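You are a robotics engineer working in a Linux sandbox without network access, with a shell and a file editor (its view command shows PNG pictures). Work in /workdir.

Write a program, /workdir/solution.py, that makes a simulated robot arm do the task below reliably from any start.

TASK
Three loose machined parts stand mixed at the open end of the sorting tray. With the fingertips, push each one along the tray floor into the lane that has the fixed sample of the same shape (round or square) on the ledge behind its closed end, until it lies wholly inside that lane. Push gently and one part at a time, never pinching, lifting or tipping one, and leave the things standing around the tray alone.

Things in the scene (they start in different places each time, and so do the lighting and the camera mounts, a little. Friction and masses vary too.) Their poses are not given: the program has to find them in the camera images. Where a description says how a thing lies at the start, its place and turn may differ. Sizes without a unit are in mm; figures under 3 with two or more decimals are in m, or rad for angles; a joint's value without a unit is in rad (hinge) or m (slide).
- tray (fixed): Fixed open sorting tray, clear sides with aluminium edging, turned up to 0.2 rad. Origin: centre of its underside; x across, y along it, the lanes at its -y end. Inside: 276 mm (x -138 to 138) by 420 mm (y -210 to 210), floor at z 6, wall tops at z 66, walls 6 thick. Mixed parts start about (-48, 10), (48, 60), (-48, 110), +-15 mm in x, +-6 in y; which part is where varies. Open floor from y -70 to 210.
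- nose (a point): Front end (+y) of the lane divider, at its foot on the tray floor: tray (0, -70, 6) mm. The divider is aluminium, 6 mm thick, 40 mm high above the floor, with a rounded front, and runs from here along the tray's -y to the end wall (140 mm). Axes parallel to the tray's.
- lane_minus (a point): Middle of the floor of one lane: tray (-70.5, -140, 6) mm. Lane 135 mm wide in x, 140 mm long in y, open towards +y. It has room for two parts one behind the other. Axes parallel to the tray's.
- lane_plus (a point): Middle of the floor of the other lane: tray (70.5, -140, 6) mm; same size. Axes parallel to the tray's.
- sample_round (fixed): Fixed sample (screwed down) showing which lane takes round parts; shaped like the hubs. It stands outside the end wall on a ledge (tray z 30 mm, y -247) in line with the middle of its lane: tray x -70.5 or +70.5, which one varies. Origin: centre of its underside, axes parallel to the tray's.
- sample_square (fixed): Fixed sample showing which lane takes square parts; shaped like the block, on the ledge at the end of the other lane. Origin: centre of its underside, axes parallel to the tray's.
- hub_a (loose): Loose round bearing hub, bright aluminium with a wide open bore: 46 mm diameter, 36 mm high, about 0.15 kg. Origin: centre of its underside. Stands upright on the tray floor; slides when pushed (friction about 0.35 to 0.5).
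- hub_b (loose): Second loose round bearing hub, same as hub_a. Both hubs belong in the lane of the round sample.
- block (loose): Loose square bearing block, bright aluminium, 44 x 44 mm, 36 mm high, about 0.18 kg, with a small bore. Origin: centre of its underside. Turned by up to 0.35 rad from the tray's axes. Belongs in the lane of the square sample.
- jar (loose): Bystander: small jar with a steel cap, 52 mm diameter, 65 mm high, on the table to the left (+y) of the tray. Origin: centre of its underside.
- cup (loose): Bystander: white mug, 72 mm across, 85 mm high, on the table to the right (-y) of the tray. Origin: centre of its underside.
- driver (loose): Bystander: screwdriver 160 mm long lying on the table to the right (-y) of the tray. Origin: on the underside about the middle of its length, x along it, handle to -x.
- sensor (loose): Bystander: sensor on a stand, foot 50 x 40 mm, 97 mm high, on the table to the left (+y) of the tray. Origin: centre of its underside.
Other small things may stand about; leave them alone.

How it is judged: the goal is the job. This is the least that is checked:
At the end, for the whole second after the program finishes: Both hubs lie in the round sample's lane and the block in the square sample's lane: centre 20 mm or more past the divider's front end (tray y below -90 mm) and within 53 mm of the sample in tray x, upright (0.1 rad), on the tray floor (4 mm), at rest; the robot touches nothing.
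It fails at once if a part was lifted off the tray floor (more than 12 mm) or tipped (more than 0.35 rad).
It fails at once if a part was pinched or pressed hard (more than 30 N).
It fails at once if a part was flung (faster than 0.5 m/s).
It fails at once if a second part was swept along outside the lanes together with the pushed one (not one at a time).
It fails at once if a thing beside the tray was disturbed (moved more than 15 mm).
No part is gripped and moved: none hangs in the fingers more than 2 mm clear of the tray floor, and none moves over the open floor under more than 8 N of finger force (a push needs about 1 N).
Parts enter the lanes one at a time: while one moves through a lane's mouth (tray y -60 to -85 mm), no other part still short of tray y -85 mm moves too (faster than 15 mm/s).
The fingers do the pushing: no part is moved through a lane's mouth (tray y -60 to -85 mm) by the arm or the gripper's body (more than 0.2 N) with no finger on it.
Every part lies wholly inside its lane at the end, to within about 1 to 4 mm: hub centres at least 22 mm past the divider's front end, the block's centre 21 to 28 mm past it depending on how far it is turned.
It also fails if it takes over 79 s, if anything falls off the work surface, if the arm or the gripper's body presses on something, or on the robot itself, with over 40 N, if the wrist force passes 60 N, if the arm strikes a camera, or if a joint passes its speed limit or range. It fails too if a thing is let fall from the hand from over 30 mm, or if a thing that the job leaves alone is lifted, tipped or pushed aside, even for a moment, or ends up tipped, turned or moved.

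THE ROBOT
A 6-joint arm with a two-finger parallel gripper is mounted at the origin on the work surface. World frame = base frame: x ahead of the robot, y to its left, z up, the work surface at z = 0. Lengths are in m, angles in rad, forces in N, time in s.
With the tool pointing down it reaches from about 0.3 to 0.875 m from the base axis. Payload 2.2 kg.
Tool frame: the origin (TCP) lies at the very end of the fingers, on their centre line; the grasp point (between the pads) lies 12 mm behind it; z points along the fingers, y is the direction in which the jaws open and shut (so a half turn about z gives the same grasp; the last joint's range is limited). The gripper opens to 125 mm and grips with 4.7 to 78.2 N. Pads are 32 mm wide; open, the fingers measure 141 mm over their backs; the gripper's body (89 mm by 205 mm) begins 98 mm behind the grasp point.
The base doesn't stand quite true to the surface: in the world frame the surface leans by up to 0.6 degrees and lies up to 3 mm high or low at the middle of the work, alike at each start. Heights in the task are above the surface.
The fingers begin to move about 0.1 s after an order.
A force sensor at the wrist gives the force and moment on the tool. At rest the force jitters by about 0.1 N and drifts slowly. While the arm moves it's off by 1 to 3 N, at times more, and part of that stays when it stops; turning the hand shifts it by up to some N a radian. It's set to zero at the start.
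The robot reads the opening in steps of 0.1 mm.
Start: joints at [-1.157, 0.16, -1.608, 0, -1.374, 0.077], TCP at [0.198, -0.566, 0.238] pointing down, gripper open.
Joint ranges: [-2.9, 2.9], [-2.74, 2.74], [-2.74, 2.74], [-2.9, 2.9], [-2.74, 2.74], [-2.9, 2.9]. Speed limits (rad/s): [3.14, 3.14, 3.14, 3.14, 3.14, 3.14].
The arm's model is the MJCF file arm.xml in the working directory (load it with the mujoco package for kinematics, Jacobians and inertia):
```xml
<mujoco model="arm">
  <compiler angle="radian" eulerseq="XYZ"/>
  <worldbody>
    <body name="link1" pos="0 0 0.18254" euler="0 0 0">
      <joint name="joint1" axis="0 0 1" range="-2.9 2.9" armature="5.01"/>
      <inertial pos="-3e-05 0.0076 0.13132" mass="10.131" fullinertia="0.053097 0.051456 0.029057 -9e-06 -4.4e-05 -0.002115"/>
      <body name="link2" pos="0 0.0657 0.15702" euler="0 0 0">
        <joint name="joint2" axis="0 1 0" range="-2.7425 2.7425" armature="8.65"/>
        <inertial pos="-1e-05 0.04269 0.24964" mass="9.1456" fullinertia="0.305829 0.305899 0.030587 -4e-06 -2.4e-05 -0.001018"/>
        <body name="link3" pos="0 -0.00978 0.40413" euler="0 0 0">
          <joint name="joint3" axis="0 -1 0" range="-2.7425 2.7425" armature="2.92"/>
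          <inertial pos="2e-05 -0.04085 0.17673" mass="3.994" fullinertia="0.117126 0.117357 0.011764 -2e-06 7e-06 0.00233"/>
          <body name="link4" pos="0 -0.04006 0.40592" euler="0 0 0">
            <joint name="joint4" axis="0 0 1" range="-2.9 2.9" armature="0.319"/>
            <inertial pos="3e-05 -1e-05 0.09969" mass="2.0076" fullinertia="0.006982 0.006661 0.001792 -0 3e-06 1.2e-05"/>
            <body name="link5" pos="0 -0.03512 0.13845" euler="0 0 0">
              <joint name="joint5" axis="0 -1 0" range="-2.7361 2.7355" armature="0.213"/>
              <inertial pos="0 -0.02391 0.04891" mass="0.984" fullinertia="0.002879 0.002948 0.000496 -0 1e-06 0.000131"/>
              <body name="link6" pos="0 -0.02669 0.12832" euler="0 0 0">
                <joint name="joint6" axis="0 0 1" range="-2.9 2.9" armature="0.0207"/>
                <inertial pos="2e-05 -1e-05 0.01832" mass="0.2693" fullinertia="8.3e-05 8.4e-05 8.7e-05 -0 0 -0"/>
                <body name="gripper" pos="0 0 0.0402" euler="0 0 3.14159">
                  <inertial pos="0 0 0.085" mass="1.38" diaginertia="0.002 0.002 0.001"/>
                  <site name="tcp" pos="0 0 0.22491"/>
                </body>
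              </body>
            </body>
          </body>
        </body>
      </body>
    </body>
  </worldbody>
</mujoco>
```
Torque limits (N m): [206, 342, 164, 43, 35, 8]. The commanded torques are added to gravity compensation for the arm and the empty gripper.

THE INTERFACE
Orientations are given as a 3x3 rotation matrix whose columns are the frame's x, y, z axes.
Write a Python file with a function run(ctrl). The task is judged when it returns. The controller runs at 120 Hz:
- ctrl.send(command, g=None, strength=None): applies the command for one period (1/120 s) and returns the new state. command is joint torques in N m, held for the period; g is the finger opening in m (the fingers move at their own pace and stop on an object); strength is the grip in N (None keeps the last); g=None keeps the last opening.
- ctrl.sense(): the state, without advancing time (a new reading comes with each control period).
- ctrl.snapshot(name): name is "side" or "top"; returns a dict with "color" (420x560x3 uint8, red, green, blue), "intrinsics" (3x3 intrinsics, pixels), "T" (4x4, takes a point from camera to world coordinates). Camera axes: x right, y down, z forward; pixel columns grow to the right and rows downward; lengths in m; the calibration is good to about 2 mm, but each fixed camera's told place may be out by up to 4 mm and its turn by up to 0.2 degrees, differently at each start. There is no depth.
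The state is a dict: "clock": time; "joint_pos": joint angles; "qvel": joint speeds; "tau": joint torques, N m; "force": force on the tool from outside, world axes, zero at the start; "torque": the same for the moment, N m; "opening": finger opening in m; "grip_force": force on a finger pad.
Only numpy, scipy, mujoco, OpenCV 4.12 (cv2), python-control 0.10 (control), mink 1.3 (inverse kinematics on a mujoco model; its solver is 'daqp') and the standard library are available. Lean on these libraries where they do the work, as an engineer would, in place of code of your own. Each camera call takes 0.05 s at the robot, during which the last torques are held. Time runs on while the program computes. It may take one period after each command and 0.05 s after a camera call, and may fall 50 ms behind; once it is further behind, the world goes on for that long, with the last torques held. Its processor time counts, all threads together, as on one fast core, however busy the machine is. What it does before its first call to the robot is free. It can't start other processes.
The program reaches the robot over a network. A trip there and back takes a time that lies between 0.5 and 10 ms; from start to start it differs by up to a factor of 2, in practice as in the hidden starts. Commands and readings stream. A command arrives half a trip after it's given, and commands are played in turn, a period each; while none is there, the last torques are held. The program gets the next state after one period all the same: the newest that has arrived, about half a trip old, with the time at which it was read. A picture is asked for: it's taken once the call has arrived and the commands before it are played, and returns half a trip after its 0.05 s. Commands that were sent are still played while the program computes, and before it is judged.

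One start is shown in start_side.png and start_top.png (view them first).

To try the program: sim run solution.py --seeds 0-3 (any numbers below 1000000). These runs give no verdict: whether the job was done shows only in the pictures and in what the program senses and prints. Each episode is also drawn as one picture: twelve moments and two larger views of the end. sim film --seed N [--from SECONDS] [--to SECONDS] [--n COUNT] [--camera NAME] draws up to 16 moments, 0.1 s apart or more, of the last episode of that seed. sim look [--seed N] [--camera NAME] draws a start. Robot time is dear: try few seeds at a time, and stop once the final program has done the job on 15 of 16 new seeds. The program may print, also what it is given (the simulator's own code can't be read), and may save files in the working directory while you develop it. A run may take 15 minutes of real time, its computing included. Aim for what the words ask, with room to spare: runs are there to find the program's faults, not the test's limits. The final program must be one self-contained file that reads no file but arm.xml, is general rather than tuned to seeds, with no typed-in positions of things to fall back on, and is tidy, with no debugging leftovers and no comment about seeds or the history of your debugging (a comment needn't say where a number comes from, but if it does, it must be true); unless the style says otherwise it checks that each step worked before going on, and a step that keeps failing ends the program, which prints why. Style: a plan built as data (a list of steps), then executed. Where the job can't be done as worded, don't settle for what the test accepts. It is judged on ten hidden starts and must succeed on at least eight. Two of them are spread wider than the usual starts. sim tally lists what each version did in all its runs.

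View /workdir/start_side.png

View /workdir/start_top.png

```bash
cd /workdir; ls -la; cat arm.xml; sim --help; nproc; python -V
```

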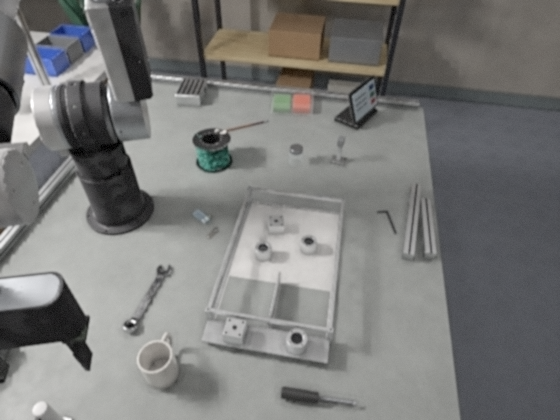

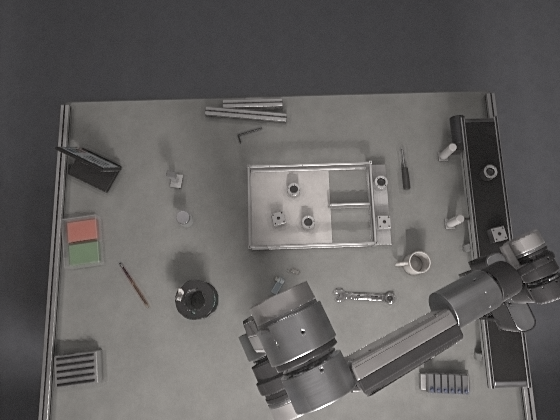

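```text
total 600
drwxr-xr-x  3 agent agent   4096 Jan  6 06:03 .
drwxr-xr-x 23 root  root    4096 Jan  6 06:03 ..
-rw-r--r--  1 agent agent   2096 Jan  1  1970 arm.xml
drwxr-xr-x  2 agent agent   4096 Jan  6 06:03 pics
-rw-r--r--  1 agent agent 298473 Jan  1  1970 start_side.png
-rw-r--r--  1 agent agent 295807 Jan  1  1970 start_top.png
<mujoco model="arm">
  <compiler angle="radian" eulerseq="XYZ"/>
  <worldbody>
    <body name="link1" pos="0 0 0.18254" euler="0 0 0">
      <joint name="joint1" axis="0 0 1" range="-2.9 2.9" armature="5.01"/>
      <inertial pos="-3e-05 0.0076 0.13132" mass="10.131" fullinertia="0.053097 0.051456 0.029057 -9e-06 -4.4e-05 -0.002115"/>
      <body name="link2" pos="0 0.0657 0.15702" euler="0 0 0">
        <joint name="joint2" axis="0 1 0" range="-2.7425 2.7425" armature="8.65"/>
        <inertial pos="-1e-05 0.04269 0.24964" mass="9.1456" fullinertia="0.305829 0.305899 0.030587 -4e-06 -2.4e-05 -0.001018"/>
        <body name="link3" pos="0 -0.00978 0.40413" euler="0 0 0">
          <joint name="joint3" axis="0 -1 0" range="-2.7425 2.7425" armature="2.92"/>
          <inertial pos="2e-05 -0.04085 0.17673" mass="3.994" fullinertia="0.117126 0.117357 0.011764 -2e-06 7e-06 0.00233"/>
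          <body name="link4" pos="0 -0.04006 0.40592" euler="0 0 0">
            <joint name="joint4" axis="0 0 1" range="-2.9 2.9" armature="0.319"/>
            <inertial pos="3e-05 -1e-05 0.09969" mass="2.0076" fullinertia="0.006982 0.006661 0.001792 -0 3e-06 1.2e-05"/>
            <body name="link5" pos="0 -0.03512 0.13845" euler="0 0 0">
              <joint name="joint5" axis="0 -1 0" range="-2.7361 2.7355" armature="0.213"/>
              <inertial pos="0 -0.02391 0.04891" mass="0.984" fullinertia="0.002879 0.002948 0.000496 -0 1e-06 0.000131"/>
              <body name="link6" pos="0 -0.02669 0.12832" euler="0 0 0">
                <joint name="joint6" axis="0 0 1" range="-2.9 2.9" armature="0.0207"/>
                <inertial pos="2e-05 -1e-05 0.01832" mass="0.2693" fullinertia="8.3e-05 8.4e-05 8.7e-05 -0 0 -0"/>
                <body name="gripper" pos="0 0 0.0402" euler="0 0 3.14159">
                  <inertial pos="0 0 0.085" mass="1.38" diaginertia="0.002 0.002 0.001"/>
                  <site name="tcp" pos="0 0 0.22491"/>
                </body>
              </body>
            </body>
          </body>
        </body>
      </body>
    </body>
  </worldbody>
</mujoco>usage: sim [-h] {run,look,film,tally} ...

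positional arguments:
  {run,look,film,tally}

options:
  -h, --help            show this help message and exit
4
Python 3.13.15
```

```bash
cd /workdir; sim run --help; sim look --help; sim film --help; sim tally; ls pics; python -c "
import cv2
for n in ['side','top']:
    im=cv2.imread(f'start_{n}.png');print(im.shape)
a=cv2.imread('start_side.png')[170:380,180:370];b=cv2.imread('start_top.png')[140:270,230:410]
cv2.imwrite('z1.png',cv2.resize(a,None,fx=5,fy=5,interpolation=cv2.INTER_CUBIC));cv2.imwrite('z2.png',cv2.resize(b,None,fx=6,fy=6,interpolation=cv2.INTER_CUBIC))"
```

View /workdir/z1.png

View /workdir/z2.png

```text
usage: sim run [-h] [--seeds SEEDS] [--film] program

positional arguments:
  program

options:
  -h, --help     show this help message and exit
  --seeds SEEDS
  --film
usage: sim look [-h] [--seed SEED] [--camera CAMERA]

options:
  -h, --help       show this help message and exit
  --seed SEED
  --camera CAMERA
usage: sim film [-h] [--seed SEED] [--from START] [--to STOP] [--n N]
                [--camera CAMERA]

options:
  -h, --help       show this help message and exit
  --seed SEED
  --from START
  --to STOP
  --n N
  --camera CAMERA
no runs yet
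(420, 560, 3)
(420, 560, 3)
```

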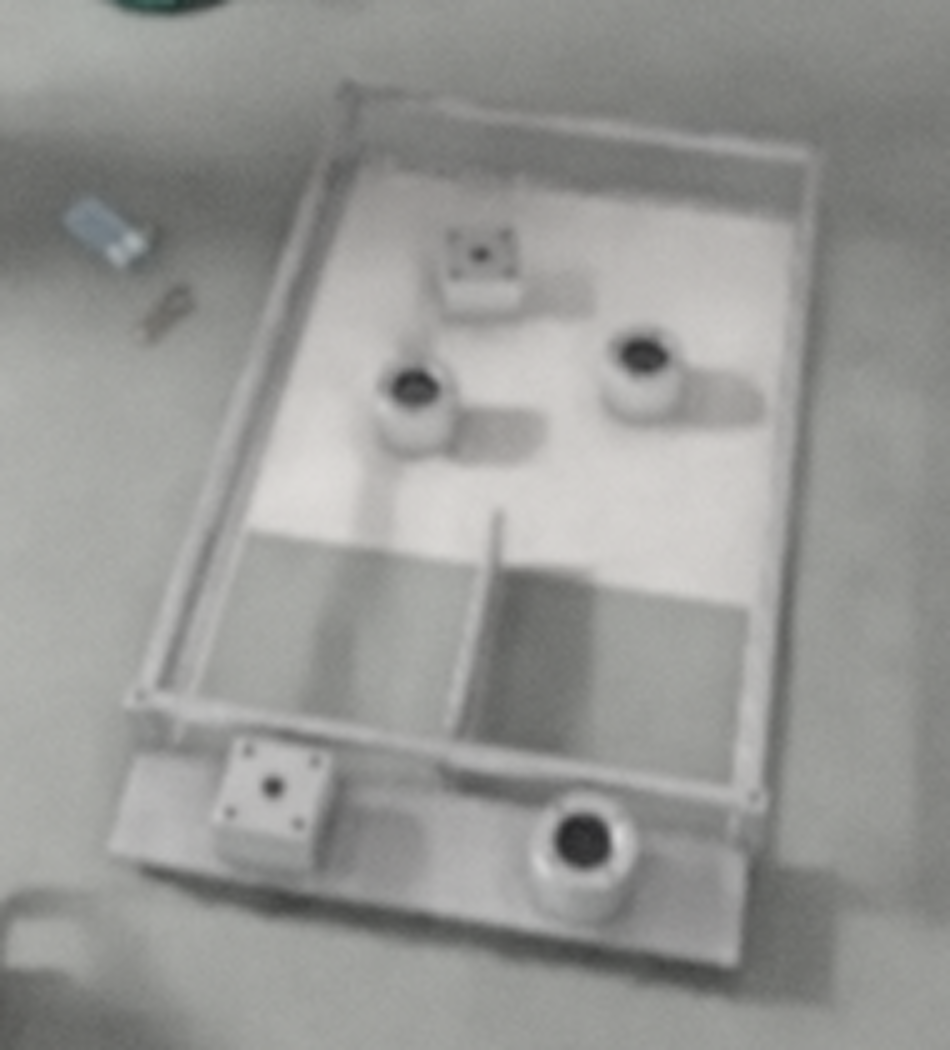

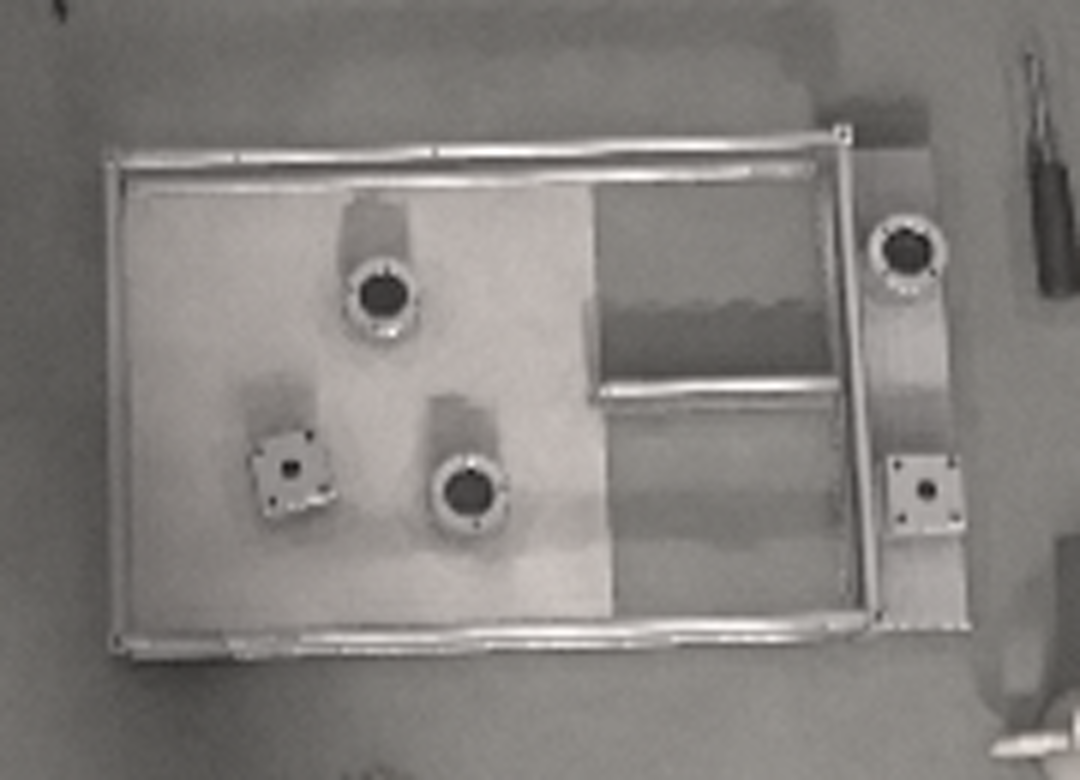

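```bash
cd /workdir; mkdir -p data; cat > probe.py <<'E'
import numpy as np, pickle, os, time
def run(ctrl):
    s=ctrl.sense(); print(s)
    out={}
    for n in ['top','side']:
        out[n]=[ctrl.snapshot(n) for _ in range(3)]
    print(ctrl.sense())
    print(out['top'][0]['intrinsics'],out['top'][0]['T'],out['side'][0]['intrinsics'],out['side'][0]['T'],sep='\n')
    pickle.dump(out,open(f'data/s{len(os.listdir("data")):02d}.pkl','wb'))
E
time sim run probe.py --seeds 0-1; ls data pics; sim look --seed 2; sim tally
```

```text
seed 0: ran (1.62 s)
  peaks (forces smoothed over 0.04 s; joint_speed as a share of its limit): {'wrist_N': 2.38, 'joint_speed': 0.03}
  printed:
    {'clock': 0.0, 'joint_pos': array([-1.15728728,  0.16680891, -1.61874651,  0.00210259, -1.37344549,
            0.07669681]), 'qvel': array([ 1.05091293e-03, -6.07770203e-04, -2.12209677e-03, -8.79903417e-04,
           -1.74969042e-03, -6.90920867e-05]), 'tau': array([-1.33246699e-01, -4.05198036e+01,  3.11080933e+01, -1.66759523e+00,
           -1.81943625e-01,  1.92387790e-02]), 'force': array([0., 0., 0.]), 'torque': array([-3.83079398e-05, -5.39004952e-04,  3.26049701e-04]), 'grip_force': 0.0, 'opening': 0.125001}
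    {'clock': 0.3167, 'joint_pos': array([-1.15724502,  0.16661718, -1.61845388,  0.00204815, -1.37337311,
            0.07670101]), 'qvel': array([-0.00142791,  0.00100879, -0.00021776, -0.00010252, -0.00015968,
           -0.00150345]), 'tau': array([-1.23107921e-01, -3.95395850e+01,  3.01637469e+01, -1.54720237e+00,
           -4.00681837e-02,  3.72900335e-02]), 'force': array([-0.05132317, -0.27605202,  0.63281269]), 'torque': array([-0.02258292, -0.01069184, -0.00621122]), 'grip_force': 0.0, 'opening': 0.125001}
    [[467.7215621    0.         284.50841252]
     [  0.         467.7215621  210.28240817]
     [  0.           0.           1.        ]]
    [[-1.90373861e-02 -9.77228995e-01  2.11331658e-01  1.72934643e-01]
     [-9.99809387e-01  1.95229399e-02  2.11163790e-04 -1.05066657e-02]
     [-4.33217063e-03 -2.11287355e-01 -9.77414388e-01  1.60259722e+00]
     [ 0.00000000e+00  0.00000000e+00  0.00000000e+00  1.00000000e+00]]
    [[409.22945304   0.         279.55861523]
     [  0.         409.22945304 214.96189198]
     [  0.           0.           1.        ]]
    [[ 0.98932638  0.11431456 -0.09036313  0.61383277]
     [ 0.14529182 -0.72655058  0.67157616 -0.77128168]
     [ 0.01111755 -0.67753703 -0.73540463  0.88520903]
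     [ 0.          0.          0.          1.        ]]
seed 1: ran (1.61 s)
  peaks (forces smoothed over 0.04 s; joint_speed as a share of its limit): {'wrist_N': 2.39, 'joint_speed': 0.03}
  printed:
    {'clock': 0.0, 'joint_pos': array([-1.15728518,  0.16681083, -1.61874943,  0.0021005 , -1.3734449 ,
            0.07670235]), 'qvel': array([-3.94440807e-04,  4.11103380e-04, -1.81382774e-03, -9.70104408e-05,
            2.27227787e-03,  1.75461241e-03]), 'tau': array([ -0.12281028, -40.58291256,  31.13191282,  -1.66044807,
            -0.12876193,   0.04480516]), 'force': array([0., 0., 0.]), 'torque': array([0.00624737, 0.00416468, 0.00235408]), 'grip_force': 0.0, 'opening': 0.125001}
    {'clock': 0.3083, 'joint_pos': array([-1.15724533,  0.1666128 , -1.61844763,  0.00204475, -1.37336965,
            0.07670001]), 'qvel': array([ 4.35422349e-05, -1.94877869e-03, -1.32156160e-03,  7.84394591e-04,
            5.03232324e-04, -8.11066585e-04]), 'tau': array([ -0.18314849, -39.57520604,  30.18785334,  -1.51075479,
            -0.05208479,  -0.09291553]), 'force': array([0.05052242, 0.1063103 , 0.45084902]), 'torque': array([-0.01516893, -0.00791889, -0.00138037]), 'grip_force': 0.0, 'opening': 0.125001}
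    [[467.7215621    0.         284.50841252]
     [  0.         467.7215621  210.28240817]
     [  0.           0.           1.        ]]
    [[-3.46978812e-02 -9.75659748e-01  2.16527394e-01  1.57819012e-01]
     [-9.99342286e-01  3.61563797e-02  2.77685135e-03 -7.38111497e-04]
     [-1.05381088e-02 -2.16288630e-01 -9.76272593e-01  1.62521043e+00]
     [ 0.00000000e+00  0.00000000e+00  0.00000000e+00  1.00000000e+00]]
    [[409.22945304   0.         279.55861523]
     [  0.         409.22945304 214.96189198]
     [  0.           0.           1.        ]]
    [[ 0.99266015  0.07929503 -0.09131329  0.61329151]
     [ 0.12003362 -0.7381231   0.66390226 -0.75677562]
     [-0.0147563  -0.66998999 -0.74222346  0.8994166 ]
     [ 0.          0.          0.          1.        ]]
2 run
data:
s00.pkl
s01.pkl

pics:
picture: /workdir/pics/look_1.png
version 1, probe.py: 2 runs, on seeds 0-1; peak wrist force 2 N, highest fall 0 mm, largest shift of a thing to be left alone 0 mm
The program as it stands hasn't run.

real	0m7.410s
user	0m0.043s
sys	0m0.021s
```

```bash
cd /workdir; sed -i '/print/d' probe.py; sim run probe.py --seeds 2-11 | grep -c ran; ls data pics; cat > mont.py <<'E'
import pickle,glob,cv2,numpy as np
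def rect(s,z,c=(0.55,0),half=(0.3,0.4),res=0.002):
    K,T=s['intrinsics'],np.linalg.inv(s['T'])
    xs=c[0]+half[0]-np.arange(int(2*half[0]/res))*res; ys=c[1]+half[1]-np.arange(int(2*half[1]/res))*res
    X,Y=np.meshgrid(xs,ys,indexing='ij')
    P=np.stack([X,Y,np.full_like(X,z)],-1)@T[:3,:3].T+T[:3,3]
    uv=P@K.T; uv=(uv[...,:2]/uv[...,2:]).astype(np.float32)
    return cv2.remap(s['color'],uv[...,0],uv[...,1],cv2.INTER_CUBIC)[...,::-1]
if __name__=='__main__':
  for n in ['top','side']:
    ims=[rect(pickle.load(open(f,'rb'))[n][0],0.042) for f in sorted(glob.glob('data/s*.pkl'))]
    cv2.imwrite(f'm_{n}.png',np.vstack([np.hstack(ims[i:i+4]) for i in range(0,12,4)]))
E
python mont.py
```

View /workdir/m_top.png

View /workdir/m_side.png

View /workdir/pics/look_1.png

```text
10
data:
s00.pkl
s01.pkl
s02.pkl
s03.pkl
s04.pkl
s05.pkl
s06.pkl
s07.pkl
s08.pkl
s09.pkl
s10.pkl
s11.pkl

pics:
look_1.png
```

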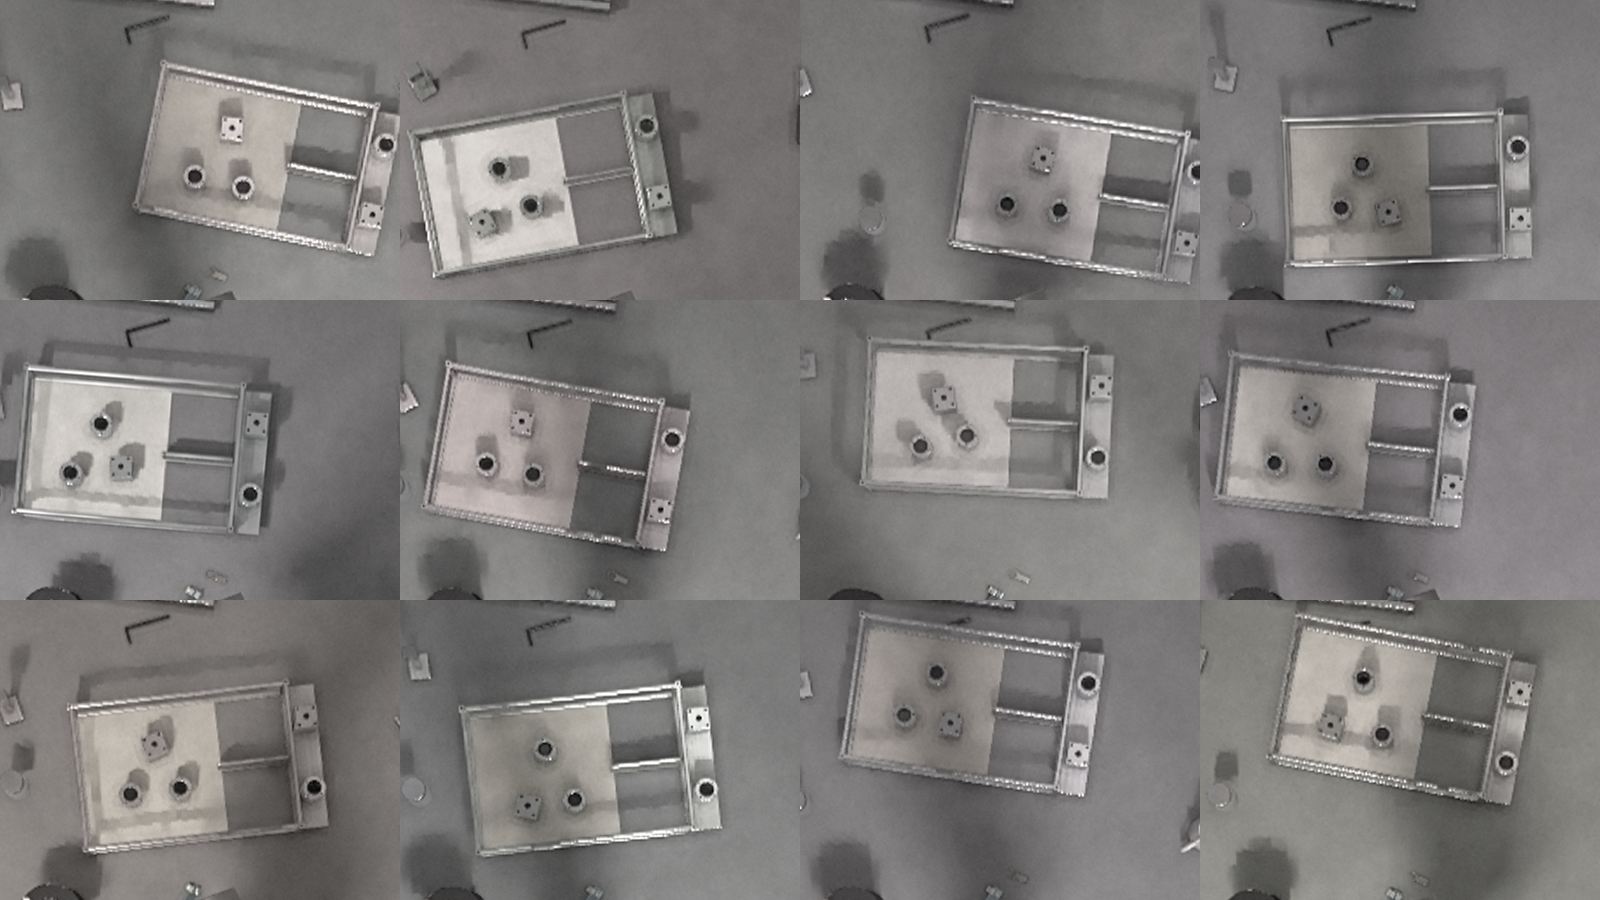

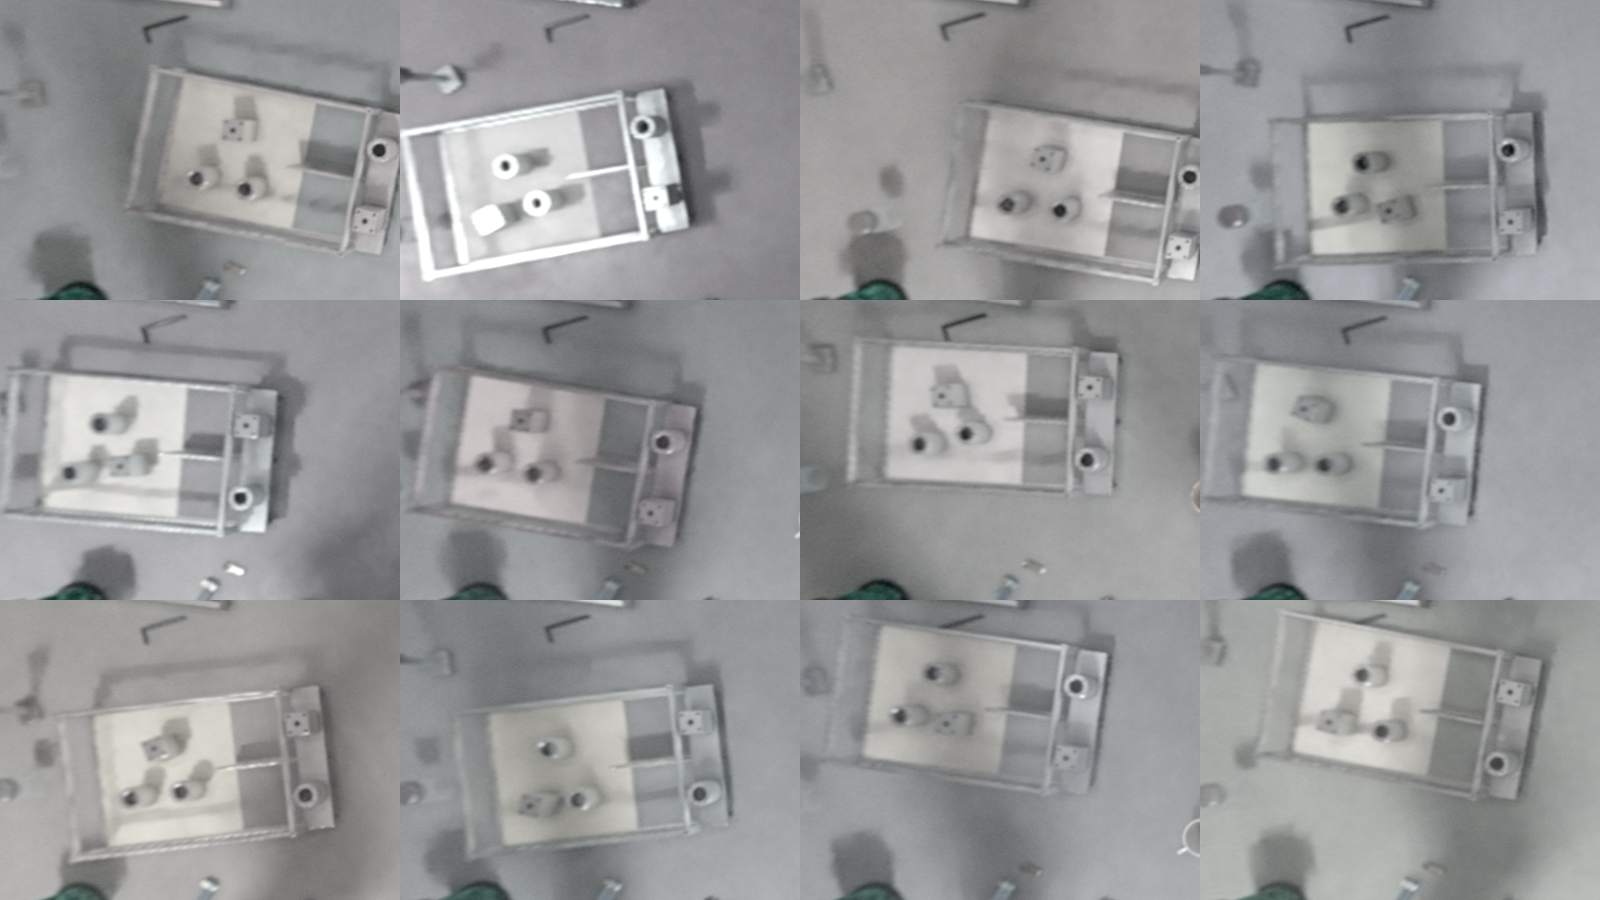

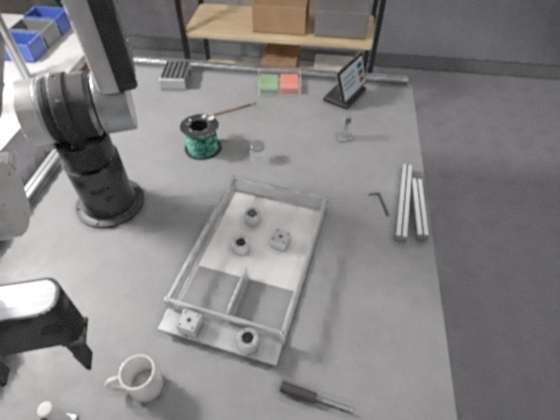

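```bash
cd /workdir; cat > fk.py <<'E'
import mujoco,numpy as np
np.set_printoptions(precision=4,suppress=True)
m=mujoco.MjModel.from_xml_path('arm.xml');d=mujoco.MjData(m)
for q in ([-1.157, 0.16, -1.608, 0, -1.374, 0.077],[-1.15728728,0.16680891,-1.61874651,0.00210259,-1.37344549,0.07669681]):
    d.qpos[:]=q;mujoco.mj_forward(m,d);print(d.site_xpos,d.site_xmat.reshape(3,3),d.qfrc_bias,sep='\n')
M=np.zeros((6,6));mujoco.mj_fullM(m,M,d.qM) if hasattr(d,'qM') else 0;print(M,mujoco.__version__)
E
python fk.py; python -c "
import cv2
a=cv2.imread('start_side.png')[250:400,0:130]
cv2.imwrite('z1.png',cv2.resize(a,None,fx=6,fy=6,interpolation=cv2.INTER_CUBIC))"
```

View /workdir/z1.png

```text
[[ 0.1984 -0.566   0.2384]]
[[ 0.3305 -0.9438 -0.0002]
 [-0.9438 -0.3305  0.0004]
 [-0.0004  0.     -1.    ]]
[  0.     -39.3643  30.3429  -1.5397  -0.0018   0.    ]
[[ 0.1966 -0.5603  0.2286]]
[[ 0.33   -0.944  -0.0051]
 [-0.9438 -0.3301  0.0168]
 [-0.0175 -0.0007 -0.9998]]
[  0.     -39.56    30.1582  -1.5254  -0.0748   0.    ]
Traceback (most recent call last):
  File "/workdir/fk.py", line 6, in <module>
    M=np.zeros((6,6));mujoco.mj_fullM(m,M,d.qM) if hasattr(d,'qM') else 0;print(M,mujoco.__version__)
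                      ~~~~~~~~~~~~~~~^^^^^^^^^^
TypeError: mj_fullM(): incompatible function arguments. The following argument types are supported:
    1. (m: mujoco._structs.MjModel, d: mujoco._structs.MjData, dst: typing.Annotated[numpy.typing.NDArray[numpy.float64], "[m, n]", "flags.writeable", "flags.c_contiguous"]) -> None

Invoked with: <mujoco._structs.MjModel object at 0x7f12b34738f0>, array([[0., 0., 0., 0., 0., 0.],
       [0., 0., 0., 0., 0., 0.],
       [0., 0., 0., 0., 0., 0.],
       [0., 0., 0., 0., 0., 0.],
       [0., 0., 0., 0., 0., 0.],
       [0., 0., 0., 0., 0., 0.]]), array([ 7.1255, 12.2016, -0.2633,  4.6577, -1.5016,  0.0283,  0.4285,
       -0.0919,  0.0888,  0.2532,  0.3149, -0.0053,  0.1486,  0.0262,
        0.0198,  0.0218, -0.    ,  0.0002, -0.    ,  0.    , -0.0011])
```

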